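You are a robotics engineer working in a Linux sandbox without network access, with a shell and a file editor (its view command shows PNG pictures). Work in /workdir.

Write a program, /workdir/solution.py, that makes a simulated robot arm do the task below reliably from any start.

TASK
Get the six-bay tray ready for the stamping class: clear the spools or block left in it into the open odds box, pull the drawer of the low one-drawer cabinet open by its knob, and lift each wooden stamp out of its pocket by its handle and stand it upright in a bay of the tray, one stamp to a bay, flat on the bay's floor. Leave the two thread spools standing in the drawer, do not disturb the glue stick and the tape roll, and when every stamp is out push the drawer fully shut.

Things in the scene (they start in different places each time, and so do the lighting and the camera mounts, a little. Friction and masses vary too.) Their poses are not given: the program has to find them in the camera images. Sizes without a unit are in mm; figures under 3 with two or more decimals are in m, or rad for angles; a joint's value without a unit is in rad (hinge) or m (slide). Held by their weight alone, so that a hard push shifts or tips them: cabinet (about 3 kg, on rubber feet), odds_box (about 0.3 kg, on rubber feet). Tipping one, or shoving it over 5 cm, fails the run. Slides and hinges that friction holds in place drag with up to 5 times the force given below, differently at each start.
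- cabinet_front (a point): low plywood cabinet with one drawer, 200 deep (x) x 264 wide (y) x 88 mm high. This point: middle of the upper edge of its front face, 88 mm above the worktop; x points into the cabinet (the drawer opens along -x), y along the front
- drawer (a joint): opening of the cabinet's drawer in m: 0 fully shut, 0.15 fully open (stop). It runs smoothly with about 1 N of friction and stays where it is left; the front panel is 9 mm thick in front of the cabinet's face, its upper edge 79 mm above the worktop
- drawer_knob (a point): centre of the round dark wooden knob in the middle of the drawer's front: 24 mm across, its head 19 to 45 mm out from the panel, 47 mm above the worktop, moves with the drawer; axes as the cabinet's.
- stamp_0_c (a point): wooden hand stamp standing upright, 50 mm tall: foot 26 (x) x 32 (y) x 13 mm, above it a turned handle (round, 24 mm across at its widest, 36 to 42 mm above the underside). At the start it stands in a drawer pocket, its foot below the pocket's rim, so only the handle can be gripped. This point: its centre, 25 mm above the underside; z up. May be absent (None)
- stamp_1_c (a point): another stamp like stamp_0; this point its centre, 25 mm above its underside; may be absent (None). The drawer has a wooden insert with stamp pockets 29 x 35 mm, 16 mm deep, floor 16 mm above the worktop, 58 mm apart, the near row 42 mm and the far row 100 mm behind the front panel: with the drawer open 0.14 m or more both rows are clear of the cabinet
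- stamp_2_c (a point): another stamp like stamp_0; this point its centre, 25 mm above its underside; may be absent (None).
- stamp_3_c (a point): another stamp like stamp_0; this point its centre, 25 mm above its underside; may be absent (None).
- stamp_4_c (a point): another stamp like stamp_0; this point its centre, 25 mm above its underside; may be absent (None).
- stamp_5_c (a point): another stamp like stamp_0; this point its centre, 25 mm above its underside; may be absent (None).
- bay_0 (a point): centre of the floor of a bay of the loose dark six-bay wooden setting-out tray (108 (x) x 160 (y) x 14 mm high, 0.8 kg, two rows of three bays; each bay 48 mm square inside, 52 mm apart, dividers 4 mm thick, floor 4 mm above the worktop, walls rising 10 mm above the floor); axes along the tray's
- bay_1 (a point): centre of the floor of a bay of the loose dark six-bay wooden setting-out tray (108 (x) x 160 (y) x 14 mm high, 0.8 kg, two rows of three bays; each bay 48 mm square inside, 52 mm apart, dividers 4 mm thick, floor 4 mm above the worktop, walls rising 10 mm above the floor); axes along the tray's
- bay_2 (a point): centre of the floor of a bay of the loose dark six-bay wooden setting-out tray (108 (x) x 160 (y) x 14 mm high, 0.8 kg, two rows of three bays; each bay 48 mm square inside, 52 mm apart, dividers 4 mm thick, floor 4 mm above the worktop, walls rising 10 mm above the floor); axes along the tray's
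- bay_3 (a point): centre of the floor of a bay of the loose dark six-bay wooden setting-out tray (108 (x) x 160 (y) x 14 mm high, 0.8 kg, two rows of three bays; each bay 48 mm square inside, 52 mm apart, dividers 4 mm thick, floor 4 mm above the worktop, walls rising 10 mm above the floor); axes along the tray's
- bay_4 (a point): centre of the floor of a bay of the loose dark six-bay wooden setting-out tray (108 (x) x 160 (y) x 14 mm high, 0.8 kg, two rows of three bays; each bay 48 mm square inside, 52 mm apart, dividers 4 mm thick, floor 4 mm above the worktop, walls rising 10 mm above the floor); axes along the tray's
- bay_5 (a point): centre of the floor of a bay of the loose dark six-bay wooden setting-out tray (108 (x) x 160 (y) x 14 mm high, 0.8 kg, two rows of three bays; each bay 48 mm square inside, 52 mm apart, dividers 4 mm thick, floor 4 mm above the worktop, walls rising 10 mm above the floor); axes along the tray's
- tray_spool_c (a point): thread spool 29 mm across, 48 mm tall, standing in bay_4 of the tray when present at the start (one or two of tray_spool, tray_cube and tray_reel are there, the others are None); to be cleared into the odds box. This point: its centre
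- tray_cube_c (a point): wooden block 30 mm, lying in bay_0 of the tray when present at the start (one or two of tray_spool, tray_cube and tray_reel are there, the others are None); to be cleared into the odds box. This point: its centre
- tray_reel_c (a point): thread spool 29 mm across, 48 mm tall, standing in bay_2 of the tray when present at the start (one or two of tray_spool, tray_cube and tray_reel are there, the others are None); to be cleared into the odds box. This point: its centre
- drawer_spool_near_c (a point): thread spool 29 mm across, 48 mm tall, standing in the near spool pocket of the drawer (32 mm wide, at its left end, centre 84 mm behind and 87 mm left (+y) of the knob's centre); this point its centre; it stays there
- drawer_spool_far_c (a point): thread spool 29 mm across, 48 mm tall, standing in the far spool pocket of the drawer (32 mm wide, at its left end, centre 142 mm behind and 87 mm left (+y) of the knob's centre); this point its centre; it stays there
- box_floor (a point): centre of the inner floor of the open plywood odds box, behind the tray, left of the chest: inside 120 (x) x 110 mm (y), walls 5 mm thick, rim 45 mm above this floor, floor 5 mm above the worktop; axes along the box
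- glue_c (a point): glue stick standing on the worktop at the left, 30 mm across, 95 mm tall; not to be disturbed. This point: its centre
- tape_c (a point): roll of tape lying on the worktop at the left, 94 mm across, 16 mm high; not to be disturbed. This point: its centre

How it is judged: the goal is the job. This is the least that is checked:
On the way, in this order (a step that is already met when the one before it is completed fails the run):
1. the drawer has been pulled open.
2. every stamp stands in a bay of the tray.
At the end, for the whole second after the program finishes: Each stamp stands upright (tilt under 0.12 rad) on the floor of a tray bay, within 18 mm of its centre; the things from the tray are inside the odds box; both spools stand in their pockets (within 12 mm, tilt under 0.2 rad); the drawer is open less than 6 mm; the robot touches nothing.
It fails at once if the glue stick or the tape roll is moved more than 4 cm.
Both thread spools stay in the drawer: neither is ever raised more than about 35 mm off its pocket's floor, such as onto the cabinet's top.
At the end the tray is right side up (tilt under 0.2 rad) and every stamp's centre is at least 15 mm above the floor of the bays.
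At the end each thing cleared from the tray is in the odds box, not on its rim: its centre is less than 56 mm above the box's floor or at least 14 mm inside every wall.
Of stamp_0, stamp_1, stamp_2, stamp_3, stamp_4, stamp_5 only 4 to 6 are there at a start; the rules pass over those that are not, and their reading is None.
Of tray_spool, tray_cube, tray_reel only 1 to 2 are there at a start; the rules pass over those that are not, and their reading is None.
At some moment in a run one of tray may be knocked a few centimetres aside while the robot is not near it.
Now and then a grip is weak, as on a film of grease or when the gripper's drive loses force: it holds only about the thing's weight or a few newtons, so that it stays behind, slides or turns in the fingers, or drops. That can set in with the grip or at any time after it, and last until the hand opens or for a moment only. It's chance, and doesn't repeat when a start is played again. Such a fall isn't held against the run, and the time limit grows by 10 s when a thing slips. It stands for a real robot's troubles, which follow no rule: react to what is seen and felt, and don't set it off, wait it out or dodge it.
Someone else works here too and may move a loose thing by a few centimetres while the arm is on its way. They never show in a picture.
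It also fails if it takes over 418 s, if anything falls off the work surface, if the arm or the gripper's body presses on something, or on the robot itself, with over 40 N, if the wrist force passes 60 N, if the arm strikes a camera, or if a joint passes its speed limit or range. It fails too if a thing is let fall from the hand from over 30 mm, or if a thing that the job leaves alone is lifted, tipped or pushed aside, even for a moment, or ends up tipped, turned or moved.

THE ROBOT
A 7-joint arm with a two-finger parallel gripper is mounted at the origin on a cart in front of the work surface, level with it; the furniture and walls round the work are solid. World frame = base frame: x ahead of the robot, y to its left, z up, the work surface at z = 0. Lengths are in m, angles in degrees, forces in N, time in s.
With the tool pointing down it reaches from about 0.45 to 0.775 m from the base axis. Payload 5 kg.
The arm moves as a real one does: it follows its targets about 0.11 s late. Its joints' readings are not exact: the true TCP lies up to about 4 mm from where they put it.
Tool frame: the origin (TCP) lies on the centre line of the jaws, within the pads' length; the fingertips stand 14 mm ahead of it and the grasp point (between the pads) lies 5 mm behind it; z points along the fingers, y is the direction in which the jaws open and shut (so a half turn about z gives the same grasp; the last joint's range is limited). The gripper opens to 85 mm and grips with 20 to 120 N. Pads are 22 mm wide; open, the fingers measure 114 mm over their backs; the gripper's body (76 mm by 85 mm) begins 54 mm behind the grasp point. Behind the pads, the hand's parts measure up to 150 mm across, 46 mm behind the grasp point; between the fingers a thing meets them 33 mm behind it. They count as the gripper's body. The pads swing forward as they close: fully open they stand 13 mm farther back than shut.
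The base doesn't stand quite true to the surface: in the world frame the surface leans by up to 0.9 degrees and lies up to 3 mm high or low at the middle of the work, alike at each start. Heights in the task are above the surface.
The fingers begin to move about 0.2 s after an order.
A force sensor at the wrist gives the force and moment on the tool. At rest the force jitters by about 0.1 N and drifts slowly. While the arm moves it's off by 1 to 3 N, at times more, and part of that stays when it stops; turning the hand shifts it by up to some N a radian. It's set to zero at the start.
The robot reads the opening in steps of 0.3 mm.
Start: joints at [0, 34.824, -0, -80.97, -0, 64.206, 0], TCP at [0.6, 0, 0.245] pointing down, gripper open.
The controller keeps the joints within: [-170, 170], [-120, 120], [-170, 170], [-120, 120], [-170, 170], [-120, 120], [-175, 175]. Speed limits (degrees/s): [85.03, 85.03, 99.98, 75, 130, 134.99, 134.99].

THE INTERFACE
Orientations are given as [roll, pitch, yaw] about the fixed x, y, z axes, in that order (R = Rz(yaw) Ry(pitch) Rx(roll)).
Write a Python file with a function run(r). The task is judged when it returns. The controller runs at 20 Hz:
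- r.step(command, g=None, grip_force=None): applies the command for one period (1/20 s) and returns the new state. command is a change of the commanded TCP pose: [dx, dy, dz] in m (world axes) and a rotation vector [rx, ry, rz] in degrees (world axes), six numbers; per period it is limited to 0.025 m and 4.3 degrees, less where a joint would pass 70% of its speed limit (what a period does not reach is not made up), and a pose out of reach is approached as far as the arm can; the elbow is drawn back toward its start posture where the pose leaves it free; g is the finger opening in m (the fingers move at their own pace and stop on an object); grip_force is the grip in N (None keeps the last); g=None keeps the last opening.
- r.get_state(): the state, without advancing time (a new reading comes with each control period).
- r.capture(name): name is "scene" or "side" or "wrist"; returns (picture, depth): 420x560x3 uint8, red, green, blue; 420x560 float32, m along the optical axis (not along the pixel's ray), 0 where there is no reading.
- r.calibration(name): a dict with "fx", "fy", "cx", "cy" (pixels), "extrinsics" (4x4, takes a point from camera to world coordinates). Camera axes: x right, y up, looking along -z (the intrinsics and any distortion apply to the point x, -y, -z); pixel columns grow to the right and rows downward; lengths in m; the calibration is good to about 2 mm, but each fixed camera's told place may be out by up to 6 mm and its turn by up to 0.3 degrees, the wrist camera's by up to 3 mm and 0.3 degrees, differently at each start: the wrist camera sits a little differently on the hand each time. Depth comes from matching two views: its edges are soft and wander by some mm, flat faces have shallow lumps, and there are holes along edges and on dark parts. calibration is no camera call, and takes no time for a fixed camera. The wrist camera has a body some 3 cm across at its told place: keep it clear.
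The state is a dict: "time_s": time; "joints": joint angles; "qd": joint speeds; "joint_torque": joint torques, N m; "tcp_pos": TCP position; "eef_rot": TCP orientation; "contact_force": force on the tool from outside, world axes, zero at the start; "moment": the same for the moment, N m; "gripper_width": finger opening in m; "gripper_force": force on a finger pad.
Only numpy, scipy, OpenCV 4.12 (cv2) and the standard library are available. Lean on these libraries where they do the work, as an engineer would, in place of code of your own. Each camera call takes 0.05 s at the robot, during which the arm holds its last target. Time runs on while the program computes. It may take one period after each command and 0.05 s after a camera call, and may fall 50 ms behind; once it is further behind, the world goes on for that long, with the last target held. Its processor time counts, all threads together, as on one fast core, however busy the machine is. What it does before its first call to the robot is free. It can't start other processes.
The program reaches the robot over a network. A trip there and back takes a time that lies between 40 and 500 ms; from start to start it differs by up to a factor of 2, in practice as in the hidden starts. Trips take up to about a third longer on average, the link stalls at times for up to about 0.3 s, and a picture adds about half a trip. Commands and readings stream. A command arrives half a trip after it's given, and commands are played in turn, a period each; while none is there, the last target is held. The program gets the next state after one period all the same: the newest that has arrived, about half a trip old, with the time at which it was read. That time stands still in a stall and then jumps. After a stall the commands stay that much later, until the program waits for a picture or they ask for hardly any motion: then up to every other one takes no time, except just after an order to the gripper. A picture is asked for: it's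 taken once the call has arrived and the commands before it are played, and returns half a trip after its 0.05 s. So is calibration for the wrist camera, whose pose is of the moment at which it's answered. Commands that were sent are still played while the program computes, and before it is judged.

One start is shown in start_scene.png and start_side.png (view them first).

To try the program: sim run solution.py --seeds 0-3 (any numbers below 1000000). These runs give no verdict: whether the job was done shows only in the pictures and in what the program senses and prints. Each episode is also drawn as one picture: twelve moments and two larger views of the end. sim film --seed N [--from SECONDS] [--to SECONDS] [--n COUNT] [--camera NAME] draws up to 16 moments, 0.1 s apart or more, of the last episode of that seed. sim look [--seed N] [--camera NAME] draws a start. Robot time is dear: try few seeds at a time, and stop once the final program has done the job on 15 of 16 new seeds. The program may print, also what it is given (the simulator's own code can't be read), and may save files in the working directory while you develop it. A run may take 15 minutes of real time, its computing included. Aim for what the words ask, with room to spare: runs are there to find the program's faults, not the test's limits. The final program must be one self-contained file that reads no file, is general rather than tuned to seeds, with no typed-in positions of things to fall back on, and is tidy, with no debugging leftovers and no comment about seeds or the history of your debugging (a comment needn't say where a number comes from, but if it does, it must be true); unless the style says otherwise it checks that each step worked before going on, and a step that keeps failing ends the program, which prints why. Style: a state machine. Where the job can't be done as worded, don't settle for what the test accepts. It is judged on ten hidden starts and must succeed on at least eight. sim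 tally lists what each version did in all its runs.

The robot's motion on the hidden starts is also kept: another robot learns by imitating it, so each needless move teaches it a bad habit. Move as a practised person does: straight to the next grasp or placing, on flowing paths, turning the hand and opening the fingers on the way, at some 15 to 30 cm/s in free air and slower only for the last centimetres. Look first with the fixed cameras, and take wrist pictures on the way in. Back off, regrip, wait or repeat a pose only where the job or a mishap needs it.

View /workdir/start_scene.png

View /workdir/start_side.png

```bash
cd /workdir; ls -la; sim --help; sim run --help; sim film --help; sim look --help; nproc; python3 -c "import numpy,scipy,cv2;print(numpy.__version__,scipy.__version__,cv2.__version__)"; python3 -c "import matplotlib"
```

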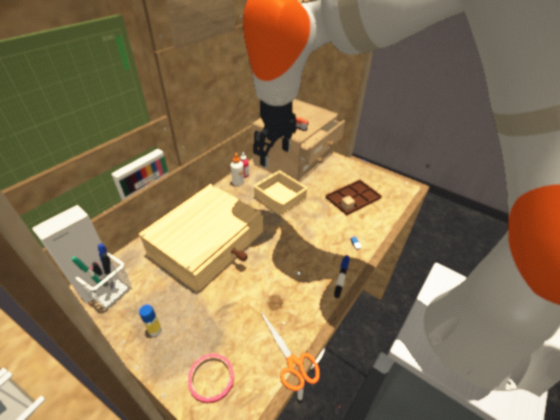

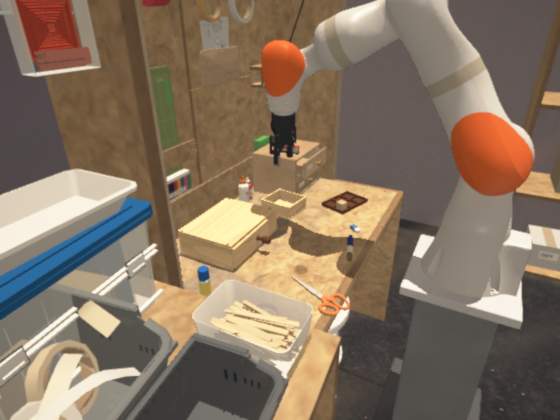

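```text
total 624
drwxr-xr-x  3 agent agent   4096 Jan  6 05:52 .
drwxr-xr-x 23 root  root    4096 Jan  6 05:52 ..
drwxr-xr-x  2 agent agent   4096 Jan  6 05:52 pics
-rw-r--r--  1 agent agent 326741 Jan  1  1970 start_scene.png
-rw-r--r--  1 agent agent 298255 Jan  1  1970 start_side.png
usage: sim [-h] {run,look,film,tally} ...

positional arguments:
  {run,look,film,tally}

options:
  -h, --help            show this help message and exit
usage: sim run [-h] [--seeds SEEDS] [--film] program

positional arguments:
  program

options:
  -h, --help     show this help message and exit
  --seeds SEEDS
  --film
usage: sim film [-h] [--seed SEED] [--from START] [--to STOP] [--n N]
                [--camera CAMERA]

options:
  -h, --help       show this help message and exit
  --seed SEED
  --from START
  --to STOP
  --n N
  --camera CAMERA
usage: sim look [-h] [--seed SEED] [--camera CAMERA]

options:
  -h, --help       show this help message and exit
  --seed SEED
  --camera CAMERA
4
2.3.5 1.16.1 4.12.0
Traceback (most recent call last):
  File "<string>", line 1, in <module>
    import matplotlib
ModuleNotFoundError: No module named 'matplotlib'
```

```bash
cd /workdir; mkdir -p data; cat > probe.py <<'E'
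import numpy as np, pickle, time, os
def run(r):
    out={}
    s=r.get_state(); print(s)
    for n in ("scene","side","wrist"):
        t=r.get_state()["time_s"]
        im,d=r.capture(n); c=r.calibration(n)
        out[n]=(im,d,c); print(n,c,t,r.get_state()["time_s"])
    out['scene2']=r.capture('scene')
    out['state']=r.step([0]*6)
    print(out['state']['time_s'], os.getcwd())
    pickle.dump(out,open("/workdir/data/p_%d.pkl"%int(time.time()*1000),"wb"))
E
time sim run probe.py --seeds 0-7; ls data pics
```

```text
seed 0: ran (3.53 s)
  peaks (forces smoothed over 0.04 s; joint_speed as a share of its limit): {'wrist_N': 0.03, 'joint_speed': 0.0}
  printed:
    {'time_s': 0.0, 'joints': array([-1.72108173e-03,  3.48234239e+01,  3.30599752e-03, -8.09697203e+01,
            9.12478223e-07,  6.42011925e+01,  3.24894180e-03]), 'qd': array([-0.0459894 , -0.01464587, -0.04863861, -0.00761717,  0.01185891,
            0.02525072,  0.00921302]), 'joint_torque': array([-7.84283965e-01, -5.82235674e+01, -7.78216905e-01,  2.39382044e+01,
           -6.72943638e-01, -3.17298685e-03,  2.88406663e-02]), 'tcp_pos': array([6.00017221e-01, 1.41798221e-05, 2.45335298e-01]), 'eef_rot': array([-1.79998111e+02, -5.66317771e-03, -2.25666161e-03]), 'contact_force': array([0., 0., 0.]), 'moment': array([-0.00136607, -0.00088362, -0.00205479]), 'gripper_force': 0.0, 'gripper_width': 0.08552599999999999}
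    scene {'fx': 334.2484946401783, 'fy': 334.2484946401783, 'cx': 277.33396393185694, 'cy': 211.95773025329547, 'extrinsics': array([[-0.81573974,  0.39119608, -0.42606842,  0.15591926],
           [-0.57795434, -0.58078069,  0.57329101,  0.56171231],
           [-0.02318312,  0.71390435,  0.69985936,  0.74081954],
           [ 0.        ,  0.        ,  0.        ,  1.        ]])} 0.0 0.325
    side {'fx': 383.19624455435195, 'fy': 383.19624455435195, 'cx': 278.90117856154444, 'cy': 207.21423408575367, 'extrinsics': array([[-0.88909988,  0.19211767, -0.41544219,  0.0199367 ],
           [-0.45743207, -0.40476533,  0.79178339,  1.07526068],
           [-0.01604102,  0.89401109,  0.44775759,  0.67406569],
           [ 0.        ,  0.        ,  0.        ,  1.        ]])} 0.325 0.7667
    wrist {'fx': 447.573588296271, 'fy': 447.573588296271, 'cx': 278.04469013569025, 'cy': 200.23533952281187, 'extrinsics': array([[ 4.88014637e-04,  9.58140146e-01,  2.86299183e-01,
             6.72952067e-01],
           [-9.99999514e-01,  2.22220930e-04,  9.60867586e-04,
            -6.04775933e-03],
           [ 8.57024139e-04, -2.86299512e-01,  9.58139789e-01,
             3.73917295e-01],
           [ 0.00000000e+00,  0.00000000e+00,  0.00000000e+00,
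             1.00000000e+00]])} 0.7667 1.4667
    1.9667 /workdir
seed 1: ran (2.69 s)
  peaks (forces smoothed over 0.04 s; joint_speed as a share of its limit): {'wrist_N': 0.02, 'joint_speed': 0.0}
  printed:
    {'time_s': 0.0, 'joints': array([ 3.64419170e-04,  3.48253352e+01,  3.97581211e-04, -8.09717962e+01,
            5.90040852e-04,  6.42067088e+01, -8.73203026e-04]), 'qd': array([-0.03908946,  0.00287749,  0.04138445,  0.03320251,  0.01778186,
           -0.01056533,  0.02273125]), 'joint_torque': array([-7.80083735e-01, -5.81923137e+01, -7.63192111e-01,  2.39754084e+01,
           -6.45103237e-01,  8.83062437e-03,  2.83513174e-02]), 'tcp_pos': array([5.99969272e-01, 1.03343800e-05, 2.45302234e-01]), 'eef_rot': array([-1.79999242e+02,  3.84016512e-03,  1.30726862e-03]), 'contact_force': array([0., 0., 0.]), 'moment': array([ 0.00202768, -0.00463924,  0.00137257]), 'gripper_force': 0.0, 'gripper_width': 0.08552599999999999}
    scene {'fx': 334.2484946401783, 'fy': 334.2484946401783, 'cx': 277.33396393185694, 'cy': 211.95773025329547, 'extrinsics': array([[-0.781568  ,  0.43166087, -0.45035581,  0.1721017 ],
           [-0.62375034, -0.55154905,  0.55383135,  0.58006177],
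           [-0.009326  ,  0.71376645,  0.7003217 ,  0.74365804],
           [ 0.        ,  0.        ,  0.        ,  1.        ]])} 0.0 0.2
    side {'fx': 383.19624455435195, 'fy': 383.19624455435195, 'cx': 278.90117856154444, 'cy': 207.21423408575367, 'extrinsics': array([[-0.89694615,  0.19898237, -0.39483367,  0.03761449],
           [-0.44204906, -0.42167507,  0.79169613,  1.07995429],
           [-0.00895794,  0.88464465,  0.4661798 ,  0.69725789],
           [ 0.        ,  0.        ,  0.        ,  1.        ]])} 0.2 0.4833
    wrist {'fx': 447.573588296271, 'fy': 447.573588296271, 'cx': 278.04469013569025, 'cy': 200.23533952281187, 'extrinsics': array([[ 4.87801738e-04,  9.58140170e-01,  2.86299104e-01,
             6.72952149e-01],
           [-9.99999514e-01,  2.21979154e-04,  9.60933344e-04,
            -6.04787523e-03],
           [ 8.57156404e-04, -2.86299434e-01,  9.58139812e-01,
             3.73918421e-01],
           [ 0.00000000e+00,  0.00000000e+00,  0.00000000e+00,
             1.00000000e+00]])} 0.4833 0.9083
    1.2417 /workdir
seed 2: ran (2.67 s)
  peaks (forces smoothed over 0.04 s; joint_speed as a share of its limit): {'wrist_N': 0.02, 'joint_speed': 0.0}
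  printed:
    {'time_s': 0.0, 'joints': array([ 3.17149964e-03,  3.48254066e+01,  1.73889100e-03, -8.09699148e+01,
           -1.67893408e-03,  6.42083819e+01,  5.16658520e-04]), 'qd': array([ 0.03060933,  0.02170372,  0.01871624, -0.04201649,  0.01195703,
           -0.03464128,  0.00814563]), 'joint_torque': array([-7.84847794e-01, -5.82210010e+01, -8.09903240e-01,  2.39378635e+01,
           -6.64381353e-01, -1.05184258e-03, -4.96515379e-03]), 'tcp_pos': array([5.99975881e-01, 4.26159232e-05, 2.45313313e-01]), 'eef_rot': array([1.79999481e+02, 3.70325899e-03, 4.81285726e-03]), 'contact_force': array([0., 0., 0.]), 'moment': array([ 0.00051066,  0.00266417, -0.00145101]), 'gripper_force': 0.0, 'gripper_width': 0.08552599999999999}
    scene {'fx': 334.2484946401783, 'fy': 334.2484946401783, 'cx': 277.33396393185694, 'cy': 211.95773025329547, 'extrinsics': array([[-0.79066055,  0.42822741, -0.43758106,  0.1512897 ],
           [-0.6122419 , -0.55763047,  0.56054269,  0.56130187],
           [-0.00396879,  0.71110445,  0.70307518,  0.74942627],
           [ 0.        ,  0.        ,  0.        ,  1.        ]])} 0.0 0.2
    side {'fx': 383.19624455435195, 'fy': 383.19624455435195, 'cx': 278.90117856154444, 'cy': 207.21423408575367, 'extrinsics': array([[-0.88604691,  0.19211025, -0.42191767,  0.04267316],
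           [-0.46286049, -0.41781974,  0.78178439,  1.0749653 ],
           [-0.02609674,  0.88798667,  0.45912813,  0.6922596 ],
           [ 0.        ,  0.        ,  0.        ,  1.        ]])} 0.2 0.475
    wrist {'fx': 447.573588296271, 'fy': 447.573588296271, 'cx': 278.04469013569025, 'cy': 200.23533952281187, 'extrinsics': array([[ 4.87968970e-04,  9.58140161e-01,  2.86299133e-01,
             6.72950795e-01],
           [-9.99999514e-01,  2.22203643e-04,  9.60766088e-04,
            -6.04762911e-03],
           [ 8.56931864e-04, -2.86299463e-01,  9.58139804e-01,
             3.73919737e-01],
           [ 0.00000000e+00,  0.00000000e+00,  0.00000000e+00,
             1.00000000e+00]])} 0.475 0.8917
    1.2167 /workdir
seed 3: ran (3.2 s)
  peaks (forces smoothed over 0.04 s; joint_speed as a share of its limit): {'wrist_N': 0.03, 'joint_speed': 0.0}
  printed:
    {'time_s': 0.0, 'joints': array([ 1.14881273e-03,  3.48250313e+01, -3.44094873e-04, -8.09701518e+01,
            3.39690379e-03,  6.42056099e+01,  1.17427629e-03]), 'qd': array([ 0.00597943,  0.03101623, -0.01887249, -0.03103035, -0.01090316,
           -0.07509126,  0.00199235]), 'joint_torque': array([-7.53117140e-01, -5.82076546e+01, -7.93586027e-01,  2.39093210e+01,
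           -6.65193893e-01,  1.70885904e-02,  3.48740986e-02]), 'tcp_pos': array([5.99988540e-01, 2.39134632e-05, 2.45315752e-01]), 'eef_rot': array([-1.79997138e+02,  7.93122429e-04, -1.78607241e-03]), 'contact_force': array([0., 0., 0.]), 'moment': array([-0.00134951, -0.00187606, -0.00286883]), 'gripper_force': 0.0, 'gripper_width': 0.08552599999999999}
    scene {'fx': 334.2484946401783, 'fy': 334.2484946401783, 'cx': 277.33396393185694, 'cy': 211.95773025329547, 'extrinsics': array([[-0.77724348,  0.44865247, -0.4411389 ,  0.16086046],
           [-0.62908862, -0.54092947,  0.55824977,  0.57292252],
           [ 0.01183511,  0.71141146,  0.70267607,  0.75380055],
           [ 0.        ,  0.        ,  0.        ,  1.        ]])} 0.0 0.2583
    side {'fx': 383.19624455435195, 'fy': 383.19624455435195, 'cx': 278.90117856154444, 'cy': 207.21423408575367, 'extrinsics': array([[-0.87025435,  0.24610552, -0.4267194 ,  0.01961231],
           [-0.49204078, -0.3929227 ,  0.77685753,  1.0725506 ],
           [ 0.02352119,  0.88602699,  0.46303664,  0.68901971],
           [ 0.        ,  0.        ,  0.        ,  1.        ]])} 0.2583 0.625
    wrist {'fx': 447.573588296271, 'fy': 447.573588296271, 'cx': 278.04469013569025, 'cy': 200.23533952281187, 'extrinsics': array([[ 4.87739148e-04,  9.58140172e-01,  2.86299096e-01,
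             6.72951618e-01],
           [-9.99999514e-01,  2.21934554e-04,  9.60864014e-04,
            -6.04782723e-03],
           [ 8.57102750e-04, -2.86299425e-01,  9.58139815e-01,
             3.73918034e-01],
           [ 0.00000000e+00,  0.00000000e+00,  0.00000000e+00,
             1.00000000e+00]])} 0.625 1.2417
    1.6667 /workdir
seed 4: ran (3.08 s)
  peaks (forces smoothed over 0.04 s; joint_speed as a share of its limit): {'wrist_N': 0.03, 'joint_speed': 0.0}
  printed:
    {'time_s': 0.0, 'joints': array([ 8.55899483e-04,  3.48254230e+01,  1.14998112e-03, -8.09684796e+01,
            1.02507542e-03,  6.42054677e+01, -3.35137860e-03]), 'qd': array([-0.01244692, -0.01605764, -0.03122301,  0.00351107,  0.00719372,
           -0.05583332,  0.00187001]), 'joint_torque': array([-7.73631860e-01, -5.82462948e+01, -8.05007144e-01,  2.39435951e+01,
           -6.79411589e-01,  4.00930201e-02, -1.25363592e-02]), 'tcp_pos': array([6.00001874e-01, 2.47604704e-05, 2.45322162e-01]), 'eef_rot': array([-1.79998420e+02, -6.29790228e-04,  4.70522902e-03]), 'contact_force': array([0., 0., 0.]), 'moment': array([ 0.00532861, -0.00382723,  0.00572232]), 'gripper_force': 0.0, 'gripper_width': 0.08552599999999999}
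    scene {'fx': 334.2484946401783, 'fy': 334.2484946401783, 'cx': 277.33396393185694, 'cy': 211.95773025329547, 'extrinsics': array([[-0.7930826 ,  0.43087324, -0.43054411,  0.16739605],
           [-0.60911188, -0.55910028,  0.56248519,  0.58358414],
           [ 0.00164249,  0.70834675,  0.70586272,  0.76537957],
           [ 0.        ,  0.        ,  0.        ,  1.        ]])} 0.0 0.2583
    side {'fx': 383.19624455435195, 'fy': 383.19624455435195, 'cx': 278.90117856154444, 'cy': 207.21423408575367, 'extrinsics': array([[-0.87756254,  0.2326094 , -0.4192575 ,  0.02663406],
           [-0.47900467, -0.38714901,  0.78782623,  1.08121707],
           [ 0.02094066,  0.89219309,  0.45116846,  0.69788145],
           [ 0.        ,  0.        ,  0.        ,  1.        ]])} 0.2583 0.5917
    wrist {'fx': 447.573588296271, 'fy': 447.573588296271, 'cx': 278.04469013569025, 'cy': 200.23533952281187, 'extrinsics': array([[ 4.87750907e-04,  9.58140158e-01,  2.86299145e-01,
             6.72952645e-01],
           [-9.99999514e-01,  2.21979107e-04,  9.60755832e-04,
            -6.04783434e-03],
           [ 8.56986315e-04, -2.86299475e-01,  9.58139800e-01,
             3.73918540e-01],
           [ 0.00000000e+00,  0.00000000e+00,  0.00000000e+00,
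             1.00000000e+00]])} 0.5917 1.175
    1.575 /workdir
seed 5: ran (2.68 s)
  peaks (forces smoothed over 0.04 s; joint_speed as a share of its limit): {'wrist_N': 0.02, 'joint_speed': 0.0}
  printed:
    {'time_s': 0.0, 'joints': array([ 1.30592448e-03,  3.48232116e+01,  6.07705834e-04, -8.09733322e+01,
            1.42124951e-03,  6.42028472e+01, -3.98303031e-03]), 'qd': array([-0.02194799, -0.03693035,  0.00478772, -0.00835273,  0.00989538,
           -0.10589258, -0.02548721]), 'joint_torque': array([-7.60596019e-01, -5.82538858e+01, -7.76362631e-01,  2.38949351e+01,
           -6.85051394e-01, -8.81364878e-03,  4.15948296e-02]), 'tcp_pos': array([5.99980440e-01, 2.59677863e-05, 2.45314817e-01]), 'eef_rot': array([-1.79998373e+02, -6.09030795e-04,  5.16931931e-03]), 'contact_force': array([0., 0., 0.]), 'moment': array([-0.00045033,  0.00120539,  0.00193225]), 'gripper_force': 0.0, 'gripper_width': 0.08552599999999999}
    scene {'fx': 334.2484946401783, 'fy': 334.2484946401783, 'cx': 277.33396393185694, 'cy': 211.95773025329547, 'extrinsics': array([[-0.78336263,  0.4120674 , -0.46534229,  0.16282791],
           [-0.62141757, -0.53551051,  0.5718992 ,  0.58935371],
           [-0.01353468,  0.73717634,  0.67556484,  0.74241329],
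           [ 0.        ,  0.        ,  0.        ,  1.        ]])} 0.0 0.2
    side {'fx': 383.19624455435195, 'fy': 383.19624455435195, 'cx': 278.90117856154444, 'cy': 207.21423408575367, 'extrinsics': array([[-0.8935019 ,  0.19193921, -0.40597253,  0.04851184],
           [-0.44848975, -0.42694299,  0.78522393,  1.0699428 ],
           [-0.02261186,  0.88367359,  0.46755714,  0.68296336],
           [ 0.        ,  0.        ,  0.        ,  1.        ]])} 0.2 0.4833
    wrist {'fx': 447.573588296271, 'fy': 447.573588296271, 'cx': 278.04469013569025, 'cy': 200.23533952281187, 'extrinsics': array([[ 4.87801738e-04,  9.58140170e-01,  2.86299104e-01,
             6.72950706e-01],
           [-9.99999514e-01,  2.21979154e-04,  9.60933344e-04,
            -6.04774856e-03],
           [ 8.57156404e-04, -2.86299434e-01,  9.58139812e-01,
             3.73919010e-01],
           [ 0.00000000e+00,  0.00000000e+00,  0.00000000e+00,
             1.00000000e+00]])} 0.4833 0.9167
    1.225 /workdir
seed 6: ran (3.25 s)
  peaks (forces smoothed over 0.04 s; joint_speed as a share of its limit): {'wrist_N': 0.03, 'joint_speed': 0.0}
  printed:
    {'time_s': 0.0, 'joints': array([-1.90842890e-03,  3.48228691e+01,  5.32378764e-04, -8.09710465e+01,
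           -2.37201036e-03,  6.42080219e+01, -3.74683197e-04]), 'qd': array([ 0.00430617, -0.01975148, -0.02461815,  0.00700122, -0.00129948,
           -0.05871611,  0.0063385 ]), 'joint_torque': array([-7.47127204e-01, -5.81939332e+01, -7.76883102e-01,  2.39438110e+01,
           -6.98861608e-01,  1.49683886e-02,  6.53059206e-03]), 'tcp_pos': array([ 5.99973678e-01, -2.54375729e-05,  2.45332771e-01]), 'eef_rot': array([ 1.79998168e+02,  1.93757388e-03, -6.46206586e-05]), 'contact_force': array([0., 0., 0.]), 'moment': array([0.00234429, 0.00085311, 0.0010873 ]), 'gripper_force': 0.0, 'gripper_width': 0.08552599999999999}
    scene {'fx': 334.2484946401783, 'fy': 334.2484946401783, 'cx': 277.33396393185694, 'cy': 211.95773025329547, 'extrinsics': array([[-0.80548171,  0.40018087, -0.43709779,  0.17375046],
           [-0.59222976, -0.57034519,  0.56918386,  0.58925752],
           [-0.02152013,  0.71732951,  0.69640165,  0.76645158],
           [ 0.        ,  0.        ,  0.        ,  1.        ]])} 0.0 0.2667
    side {'fx': 383.19624455435195, 'fy': 383.19624455435195, 'cx': 278.90117856154444, 'cy': 207.21423408575367, 'extrinsics': array([[-0.87977339,  0.22178158, -0.42048984,  0.0228841 ],
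           [-0.47538215, -0.41647788,  0.77495676,  1.06988955],
           [-0.00325358,  0.88167971,  0.47183717,  0.69820629],
           [ 0.        ,  0.        ,  0.        ,  1.        ]])} 0.2667 0.6417
    wrist {'fx': 447.573588296271, 'fy': 447.573588296271, 'cx': 278.04469013569025, 'cy': 200.23533952281187, 'extrinsics': array([[ 4.87663511e-04,  9.58140172e-01,  2.86299096e-01,
             6.72952056e-01],
           [-9.99999514e-01,  2.21847576e-04,  9.60890911e-04,
            -6.04783792e-03],
           [ 8.57153423e-04, -2.86299426e-01,  9.58139815e-01,
             3.73918331e-01],
           [ 0.00000000e+00,  0.00000000e+00,  0.00000000e+00,
             1.00000000e+00]])} 0.6417 1.2917
    1.7167 /workdir
seed 7: ran (3.13 s)
  peaks (forces smoothed over 0.04 s; joint_speed as a share of its limit): {'wrist_N': 0.03, 'joint_speed': 0.0}
  printed:
    {'time_s': 0.0, 'joints': array([-1.14423028e-03,  3.48254941e+01,  8.80217460e-05, -8.09741331e+01,
            1.04188734e-03,  6.42035226e+01, -4.84305205e-04]), 'qd': array([ 0.00333153,  0.00903767,  0.02916087, -0.0346592 ,  0.0064845 ,
           -0.02792167, -0.01579966]), 'joint_torque': array([-7.20154469e-01, -5.82426725e+01, -8.28862832e-01,  2.39727330e+01,
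           -6.81709538e-01, -3.67739018e-02,  3.11377473e-02]), 'tcp_pos': array([ 5.99966084e-01, -6.45177592e-06,  2.45285882e-01]), 'eef_rot': array([-1.79999012e+02,  3.14978566e-03, -1.04106978e-03]), 'contact_force': array([0., 0., 0.]), 'moment': array([-0.00286161,  0.00191638,  0.00519159]), 'gripper_force': 0.0, 'gripper_width': 0.08552599999999999}
    scene {'fx': 334.2484946401783, 'fy': 334.2484946401783, 'cx': 277.33396393185694, 'cy': 211.95773025329547, 'extrinsics': array([[-0.78430544,  0.40799707, -0.46733646,  0.14197664],
           [-0.62020761, -0.53316077,  0.57539736,  0.56841892],
           [-0.01440503,  0.74113291,  0.67120378,  0.73791651],
           [ 0.        ,  0.        ,  0.        ,  1.        ]])} 0.0 0.25
    side {'fx': 383.19624455435195, 'fy': 383.19624455435195, 'cx': 278.90117856154444, 'cy': 207.21423408575367, 'extrinsics': array([[-0.87482038,  0.22923976, -0.4267768 ,  0.02171225],
           [-0.48414422, -0.38254113,  0.78693498,  1.05632027],
           [ 0.01713711,  0.89504828,  0.44563988,  0.66807187],
           [ 0.        ,  0.        ,  0.        ,  1.        ]])} 0.25 0.6417
    wrist {'fx': 447.573588296271, 'fy': 447.573588296271, 'cx': 278.04469013569025, 'cy': 200.23533952281187, 'extrinsics': array([[ 4.87850273e-04,  9.58140159e-01,  2.86299142e-01,
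             6.72952767e-01],
           [-9.99999514e-01,  2.22092169e-04,  9.60724535e-04,
            -6.04775963e-03],
           [ 8.56923961e-04, -2.86299471e-01,  9.58139801e-01,
             3.73919357e-01],
           [ 0.00000000e+00,  0.00000000e+00,  0.00000000e+00,
             1.00000000e+00]])} 0.6417 1.2
    1.6167 /workdir
seed 0 drawn, picture: /workdir/pics/film_8_0.png
seed 1 drawn, picture: /workdir/pics/film_8_1.png
seed 2 drawn, picture: /workdir/pics/film_8_2.png
seed 3 drawn, picture: /workdir/pics/film_8_3.png
seed 4 drawn, picture: /workdir/pics/film_8_4.png
seed 5 drawn, picture: /workdir/pics/film_8_5.png
seed 6 drawn, picture: /workdir/pics/film_8_6.png
seed 7 drawn, picture: /workdir/pics/film_8_7.png
8 run
data:
p_1799215064405.pkl
p_1799215064427.pkl
p_1799215065310.pkl
p_1799215065601.pkl
p_1799215082854.pkl
p_1799215083510.pkl
p_1799215085668.pkl
p_1799215086022.pkl

pics:
film_8_0.png
film_8_1.png
film_8_2.png
film_8_3.png
film_8_4.png
film_8_5.png
film_8_6.png
film_8_7.png

real	1m17.097s
user	0m0.049s
sys	0m0.004s
```

```bash
cd /workdir; cat > viz.py <<'E'
import numpy as np, cv2, pickle, glob
def cloud(d,c):
    v,u=np.mgrid[:d.shape[0],:d.shape[1]]
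    p=np.stack([(u-c['cx'])/c['fx']*d,-(v-c['cy'])/c['fy']*d,-d],-1)
    E=c['extrinsics']; return p@E[:3,:3].T+E[:3,3]
def top(im,d,c,res=.002,x=(.3,1.0),y=(-.5,.5),zm=.12,rad=1):
    P=cloud(d,c)[d>0];C=im[d>0]
    k=P[:,2]<.2;P=P[k];C=C[k]
    o=np.argsort(P[:,2]);P=P[o];C=C[o]
    H=int((x[1]-x[0])/res);W=int((y[1]-y[0])/res)
    A=np.zeros((H,W,3),np.uint8);B=A.copy()
    Z=cv2.applyColorMap(np.clip((P[:,2]+.01)/zm*255,0,255).astype(np.uint8)[:,None],cv2.COLORMAP_TURBO)[:,0]
    for a in range(rad+1):
      for b in range(rad+1):
        i=((x[1]-P[:,0])/res).astype(int)+a;j=((y[1]-P[:,1])/res).astype(int)+b
        k=(i>=0)&(i<H)&(j>=0)&(j<W)
        A[i[k],j[k]]=C[k][:,::-1];B[i[k],j[k]]=Z[k]
    return A,B
if __name__=="__main__":
    fs=sorted(glob.glob('data/p_*'))
    D=[pickle.load(open(f,'rb')) for f in fs]
    T=[top(*d['scene']) for d in D]
    cv2.imwrite('a.png',np.vstack([np.hstack([t[k] for t in T[j:j+4]]) for j in (0,4) for k in (0,1)]))
    cv2.imwrite('b.png',np.vstack([np.hstack([d[k][0][...,::-1] for d in D[j:j+4]]) for j in (0,4) for k in ('scene','wrist')]))
E
python3 viz.py
```

View /workdir/a.png

View /workdir/b.png

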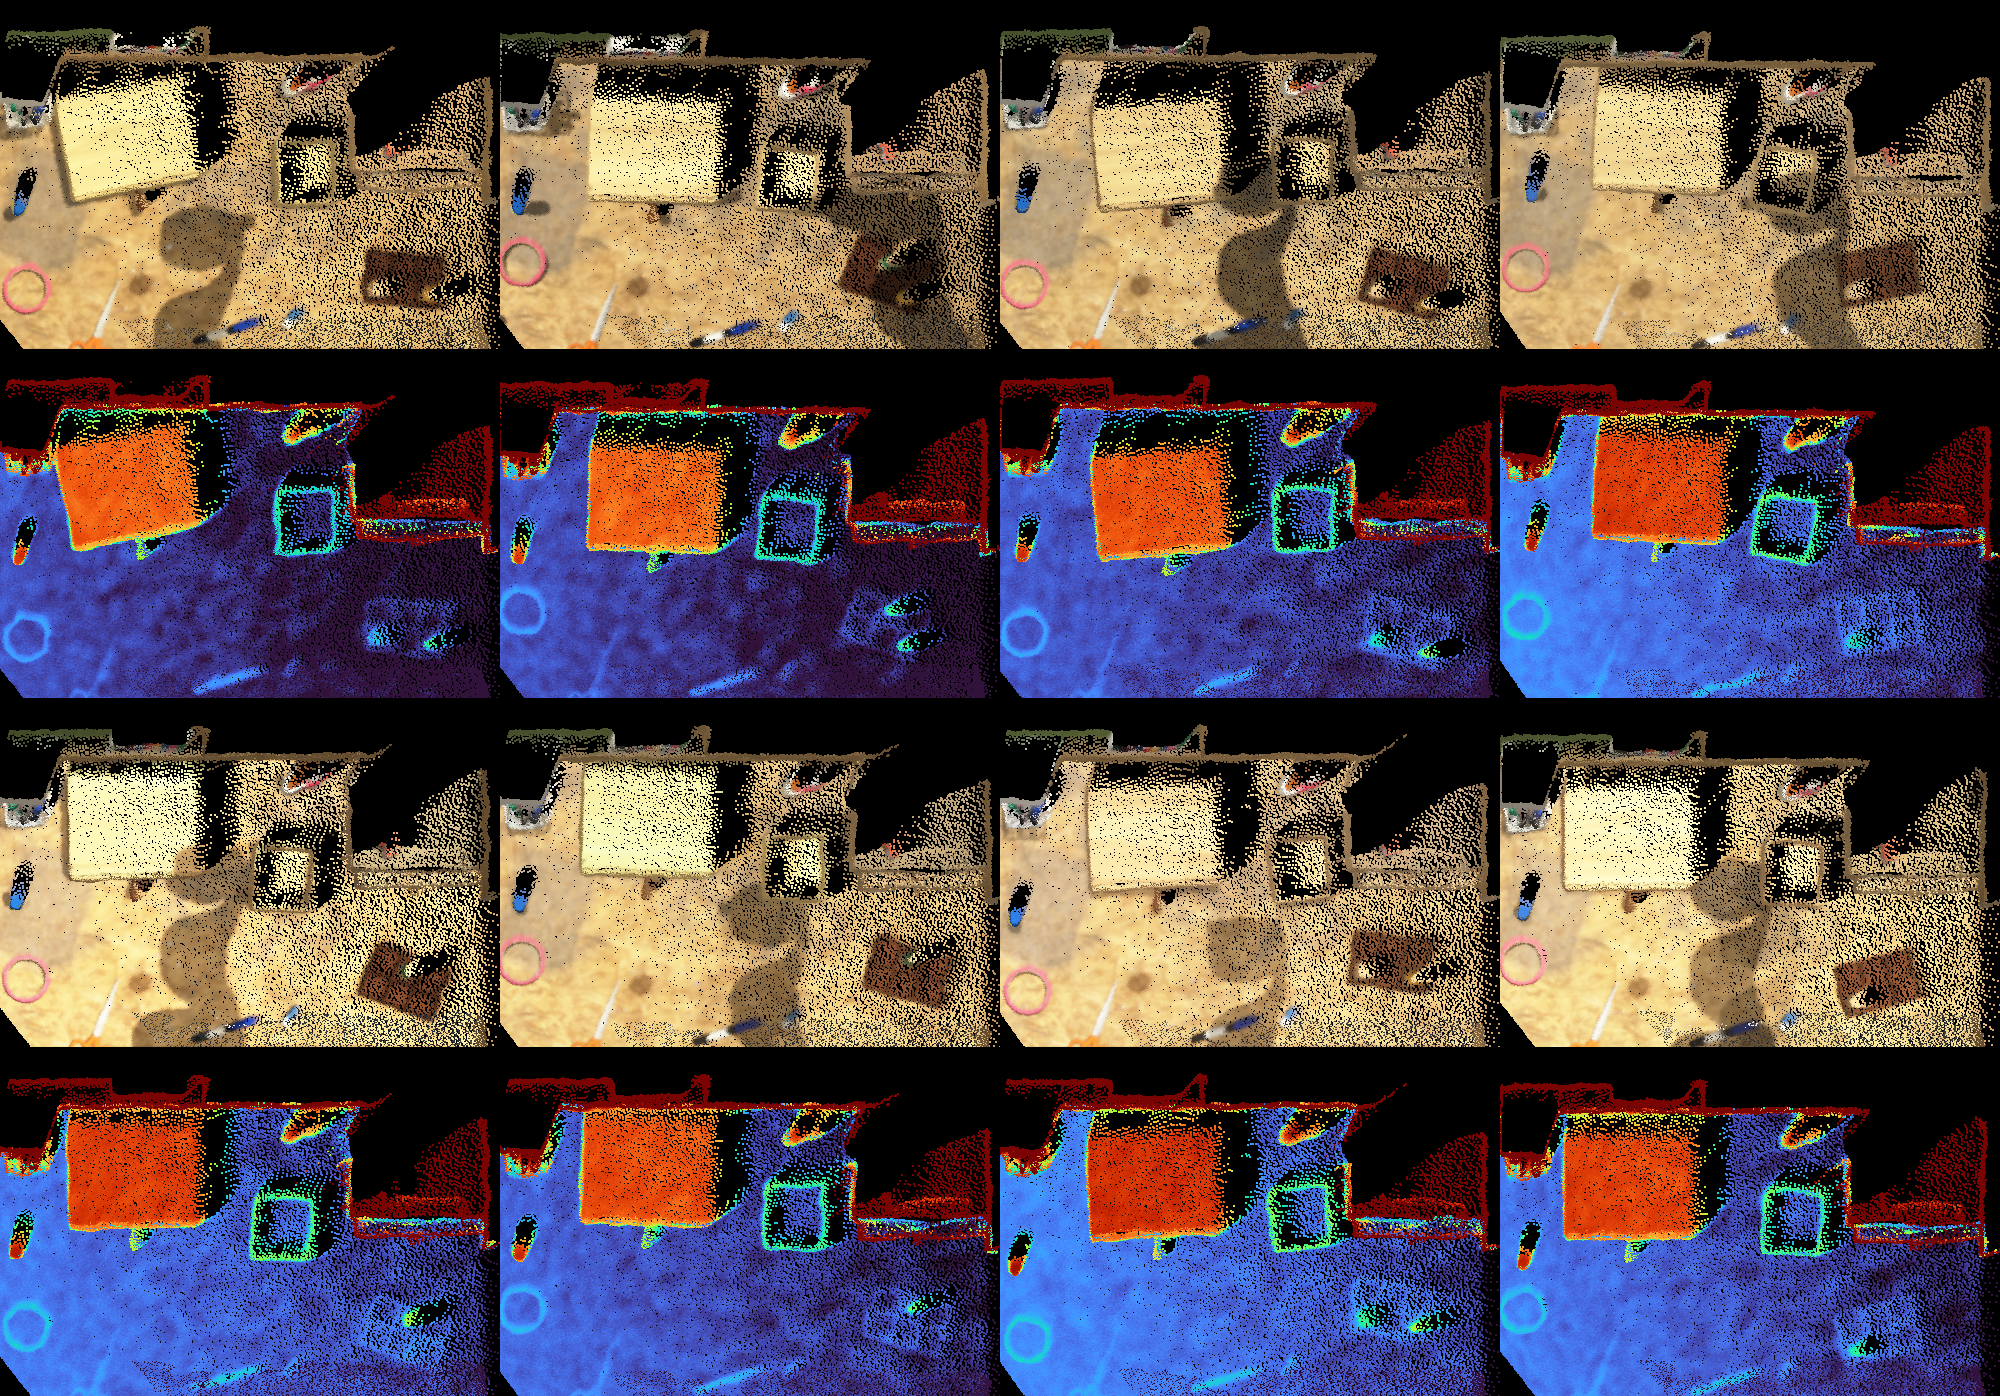

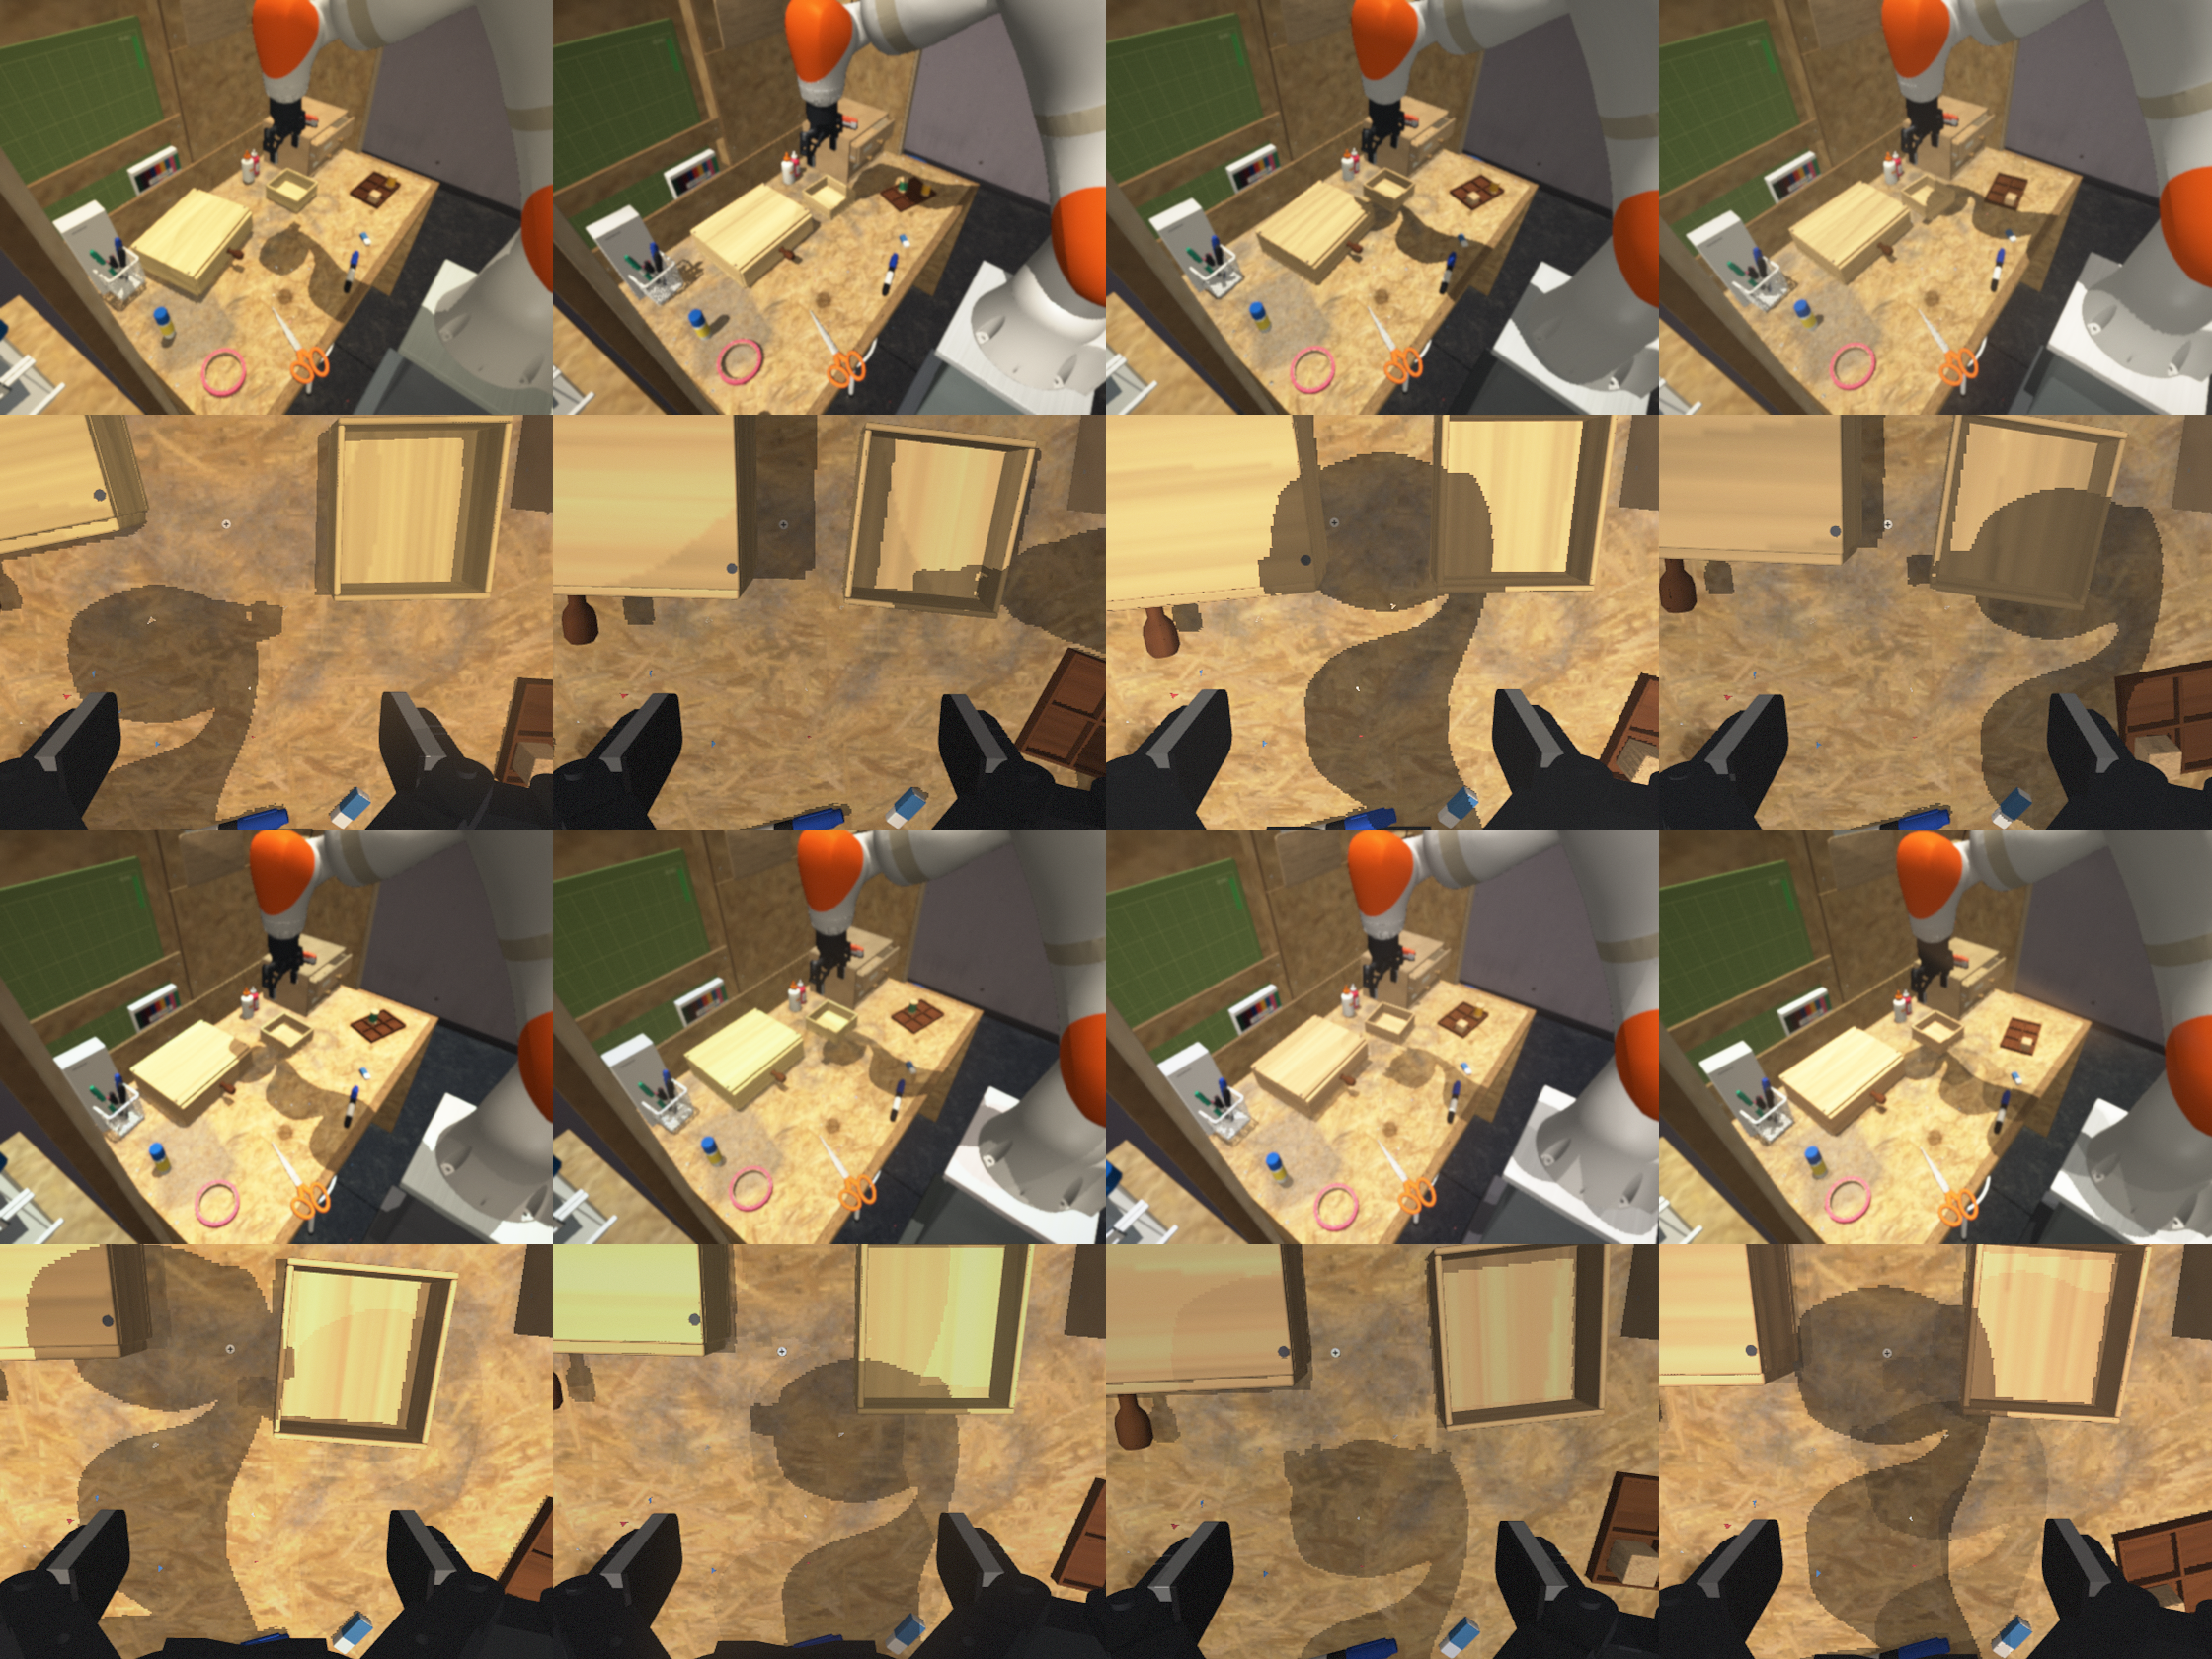

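```bash
cd /workdir; cat > explore.py <<'E'
import numpy as np, pickle, time, cv2
from scipy.spatial.transform import Rotation as Rot
from scipy import ndimage as ndi
def cloud(d,c):
    v,u=np.mgrid[:d.shape[0],:d.shape[1]]
    p=np.stack([(u-c['cx'])/c['fx']*d,-(v-c['cy'])/c['fy']*d,-d],-1)
    E=c['extrinsics']; return p@E[:3,:3].T+E[:3,3]
def biggest(P,res=.005):
    ij=np.floor((P[:,:2]+2)/res).astype(int); ij-=ij.min(0)
    G=np.zeros(ij.max(0)+1,bool);G[ij[:,0],ij[:,1]]=1
    G=ndi.binary_opening(ndi.binary_closing(np.pad(G,3)),iterations=2)[3:-3,3:-3]
    L,n=ndi.label(G);k=np.argmax(np.bincount(L.ravel())[1:])+1
    return P[L[ij[:,0],ij[:,1]]==k]
def run(r):
    log=[];st=[]
    s=r.get_state(); cur=np.r_[s['tcp_pos'],0.]
    def step(c,g=None,f=None):
        s=r.step(c,g,f); st.append((cur.copy(),s)); return s
    def go(p,yaw,g=None,v=.15):
        nonlocal cur
        a=cur.copy();b=np.r_[p,yaw];n=int(max(np.linalg.norm((b-a)[:3])/v,abs(b[3]-a[3])/40,.4)*20)
        for i in range(1,n+1):
            t=i/n;q=a+(b-a)*(3*t*t-2*t**3);d=q-cur;cur=q
            step([*d[:3],0,0,d[3]],g)
    def hold(n,g=None,f=None):
        for i in range(n): s=step([0]*6,g,f)
        return s
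    def snap(tag,n='wrist'):
        hold(6);im,d=r.capture(n);s=r.get_state();c=r.calibration(n);log.append((tag,im,d,c,s));print(tag,s['time_s'],(s['tcp_pos']-cur[:3]).round(4),s['contact_force'].round(1),s['gripper_width'],s['gripper_force']);return im,d,c
    im,d,c=snap('scene','scene');P=cloud(d,c);snap('start')
    reg=(d>0)&(P[...,0]>.3)&(P[...,0]<.86)&(abs(P[...,1])<.45)
    Q=biggest(P[reg&(abs(P[...,2]-.09)<.012)])
    (cx,cy),(w,h),a=cv2.minAreaRect(Q[:,:2].astype(np.float32));a=(a+45)%90-45
    ex=np.array([np.cos(np.radians(a)),np.sin(np.radians(a)),0]);ey=np.array([-ex[1],ex[0],0]);ez=np.array([0,0,1.])
    F=ex*np.percentile(Q@ex,.7)+ey*(np.percentile(Q@ey,99.5)-.132);print(F,a)
    f=im.astype(float);T=biggest(P[reg&(f[...,1]<.65*f[...,0])&(P[...,2]<.03)&(P[...,2]>-.02)]).mean(0);T[2]=0;print(T)
    go(T+ez*.18,0);snap('tray18')
    go(T+ez*.12,0,.05);snap('tray12')
    go(T+ez*.09,0,.04);snap('tray09')
    go(T+ez*.14,0,.024);snap('tray14')
    K=F-ex*.042
    go(K+ez*.14,a,.05);im,d,c=snap('knob');P=cloud(d,c);f=im.astype(float)
    m=(d>0)&(f[...,1]<.65*f[...,0])&(P[...,2]>.045)&(P[...,2]<.07)&(np.linalg.norm((P-K)[...,:2],axis=-1)<.035)
    K2=ex*(np.percentile(P[m]@ex,1)+.012)+ey*np.mean(P[m]@ey);print(K,K2);K=K2
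    go(K+ez*.10,a);snap('knob10')
    go(K+ez*.048,a,v=.06);hold(20,0.,40);snap('gripped')
    for i in range(10):
        go(K+ez*.048-ex*.0147*(i+1),a);s=hold(1);print(s['contact_force'].round(1))
        if np.linalg.norm(s['contact_force'])>18:break
    K=cur[:3]*[1,1,0]
    hold(12,.05);go(K+ez*.14,a);snap('open')
    go(K+ez*.18+ex*.1,a);snap('dr18');snap('scene2','scene');snap('side2','side')
    go(K+ez*.13+ex*.084-ey*.029,a,.04);snap('dr13')
    go(K+ez*.11+ex*.084-ey*.029,a,.04);snap('dr11')
    go(K+ez*.056+ex*.084-ey*.029,a,.04,v=.05);snap('dr05');hold(20,0.,40);snap('g')
    go(K+ez*.15+ex*.084-ey*.029,a,v=.06);snap('lift')
    go(T+ez*.15,0);snap('held');snap('scene3','scene')
    pickle.dump((log,st),open("/workdir/data/e_%d.pkl"%int(time.time()*1000),"wb"))
E
time sim run explore.py --seeds 0-1; ls data
```

```text
seed 0: ran (43.77 s, 0.05 s of it while the program computed)
  peaks (forces smoothed over 0.04 s; joint_speed as a share of its limit): {'wrist_N': 8.28, 'joint_speed': 0.5}
  printed:
    scene 0.6667 [-0.     -0.0001 -0.    ] [-0.1  0.1  0. ] 0.08552599999999999 0.0
    start 1.4417 [-0. -0. -0.] [-0.1 -0.  -0.1] 0.08552599999999999 0.0
    [0.61892022 0.185367   0.        ] -2.27880859375
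    [ 0.46156743 -0.26515965  0.        ]
    tray18 4.475 [-0.0001 -0.     -0.    ] [ 0.   0.3 -0.1] 0.08552599999999999 0.0
    tray12 5.925 [-0.     -0.0001  0.    ] [0.  0.1 0.1] 0.049937999999999996 0.0
    tray09 7.3667 [-0. -0.  0.] [-0.1  0.1 -0.1] 0.039893 0.0
    tray14 8.7583 [-0.0001 -0.     -0.    ] [ 0.   0.1 -0. ] 0.024107999999999997 0.0
    knob 12.9083 [-0.0001 -0.     -0.    ] [ 0.2 -0.  -0.1] 0.049937999999999996 0.0
    [0.57695344 0.18703701 0.        ] [0.59378108 0.18710666 0.        ]
    knob10 14.375 [-0. -0. -0.] [-0.   0.1  0.1] 0.049937999999999996 0.0
    gripped 17.2417 [0.0001 0.0001 0.0001] [-1.2  1.4  4.4] 0.022386 38.9135169563815
    [3.5 1.8 1.5]
    [3.3 2.1 1.4]
    [3.5 3.2 1.1]
    [3.6 3.5 1. ]
    [3.7 4.6 1.3]
    [3.4 5.4 1.3]
    [4.1 6.3 1.1]
    [3.6 7.3 1.6]
    [4.  7.6 1.3]
    [3.6 7.1 1.9]
    open 24.0 [-0.0001 -0.     -0.    ] [-0.1 -0.1 -0.1] 0.049937999999999996 0.0
    dr18 25.95 [-0. -0.  0.] [0.  0.1 0.1] 0.049937999999999996 0.0
    scene2 26.9167 [-0.0001 -0.     -0.0001] [ 0.  -0.   0.1] 0.049937999999999996 0.0
    side2 27.7667 [-0.  0. -0.] [0.1 0.1 0.1] 0.049937999999999996 0.0
    dr13 29.0667 [-0.  0.  0.] [0.1 0.  0.1] 0.039893 0.0
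    dr11 30.6583 [ 0. -0.  0.] [ 0.2 -0.   0.2] 0.039893 0.0
    dr05 32.775 [-0. -0. -0.] [0.1 0.1 0.1] 0.039893 0.0
    g 34.8083 [-0.0001 -0.      0.0001] [-0.9 -0.1  4.7] 0.021525 38.883399611804634
    lift 37.3917 [-0.  0. -0.] [ 0.1 -0.  -0.6] 0.021525 39.106876803562045
    held 41.2833 [-0.      0.     -0.0001] [-0.1  0.1 -0.5] 0.021525 39.110274952836335
    scene3 42.325 [-0.0001 -0.     -0.    ] [-0.   0.2 -0.4] 0.021525 39.11067218519747
seed 1: ran (38.96 s)
  peaks (forces smoothed over 0.04 s; joint_speed as a share of its limit): {'wrist_N': 9.85, 'joint_speed': 0.54}
  printed:
    scene 0.5083 [ 0.     -0.0001  0.    ] [0.  0.1 0.1] 0.08552599999999999 0.0
    start 1.1 [0. 0. 0.] [-0.1 -0.   0. ] 0.08552599999999999 0.0
    [0.63468275 0.22408986 0.        ] 12.092912673950195
    [ 0.45483924 -0.30950314  0.        ]
    tray18 4.1667 [-0.     -0.0001  0.    ] [-0.1  0.2 -0.1] 0.08552599999999999 0.0
    tray12 5.3083 [-0. -0. -0.] [-0.   0.1  0.2] 0.049937999999999996 0.0
    tray09 6.4583 [ 0.  0. -0.] [-0.2  0.1  0.1] 0.039893 0.0
    tray14 7.5833 [ 0. -0.  0.] [-0.1 -0.   0. ] 0.024107999999999997 0.0
    knob 11.9417 [0. 0. 0.] [ 0.3  0.2 -0. ] 0.049937999999999996 0.0
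    [0.59361476 0.21529096 0.        ] [0.58465429 0.2168492  0.        ]
    knob10 13.1083 [0. 0. 0.] [0.3 0.4 0.1] 0.049937999999999996 0.0
    gripped 15.6833 [ 0.0001 -0.0004  0.0002] [-1.2 -4.9  7.9] 0.022386 38.7523501412943
    [ 4.9 -1.4  2.3]
    [4.4 2.2 1.7]
    [3.8 5.6 0.6]
    [2.9 9.  0.1]
    [ 3.5  9.5 -0.3]
    [ 2.6  8.6 -0.6]
    [ 2.8  8.6 -1.8]
    [ 3.4  7.9 -2.3]
    [ 3.5  7.5 -2.7]
    [ 3.4  7.1 -3.4]
    open 22.1167 [-0. -0. -0.] [ 0.3  0.4 -0.1] 0.049937999999999996 0.0
    dr18 23.5667 [ 0. -0.  0.] [ 0.3  0.3 -0. ] 0.049937999999999996 0.0
    scene2 24.3 [ 0. -0.  0.] [0.4 0.2 0.2] 0.049937999999999996 0.0
    side2 24.8833 [-0.  0. -0.] [0.4 0.2 0.1] 0.049937999999999996 0.0
    dr13 25.875 [ 0. -0.  0.] [0.4 0.4 0.1] 0.039893 0.0
    dr11 27.025 [ 0. -0.  0.] [0.4 0.3 0.1] 0.039893 0.0
    dr05 28.8083 [ 0. -0.  0.] [0.4 0.1 0.1] 0.039893 0.0
    g 30.5333 [ 0.0001 -0.      0.0001] [-0.8  0.   4.8] 0.021525 38.88307555420852
    lift 32.8417 [-0. -0. -0.] [ 0.1  0.3 -0.6] 0.021525 39.11986628125305
    held 36.825 [-0. -0. -0.] [ 0.1  0.  -0.7] 0.021525 39.121958394625835
    scene3 37.5833 [-0. -0. -0.] [ 0.1  0.  -0.5] 0.021525 39.121679122490605
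seed 0 drawn, picture: /workdir/pics/film_10_0.png
seed 1 drawn, picture: /workdir/pics/film_10_1.png
2 run
e_1799215393755.pkl
e_1799215407769.pkl
p_1799215064405.pkl
p_1799215064427.pkl
p_1799215065310.pkl
p_1799215065601.pkl
p_1799215082854.pkl
p_1799215083510.pkl
p_1799215085668.pkl
p_1799215086022.pkl

real	2m55.880s
user	0m0.022s
sys	0m0.036s
```

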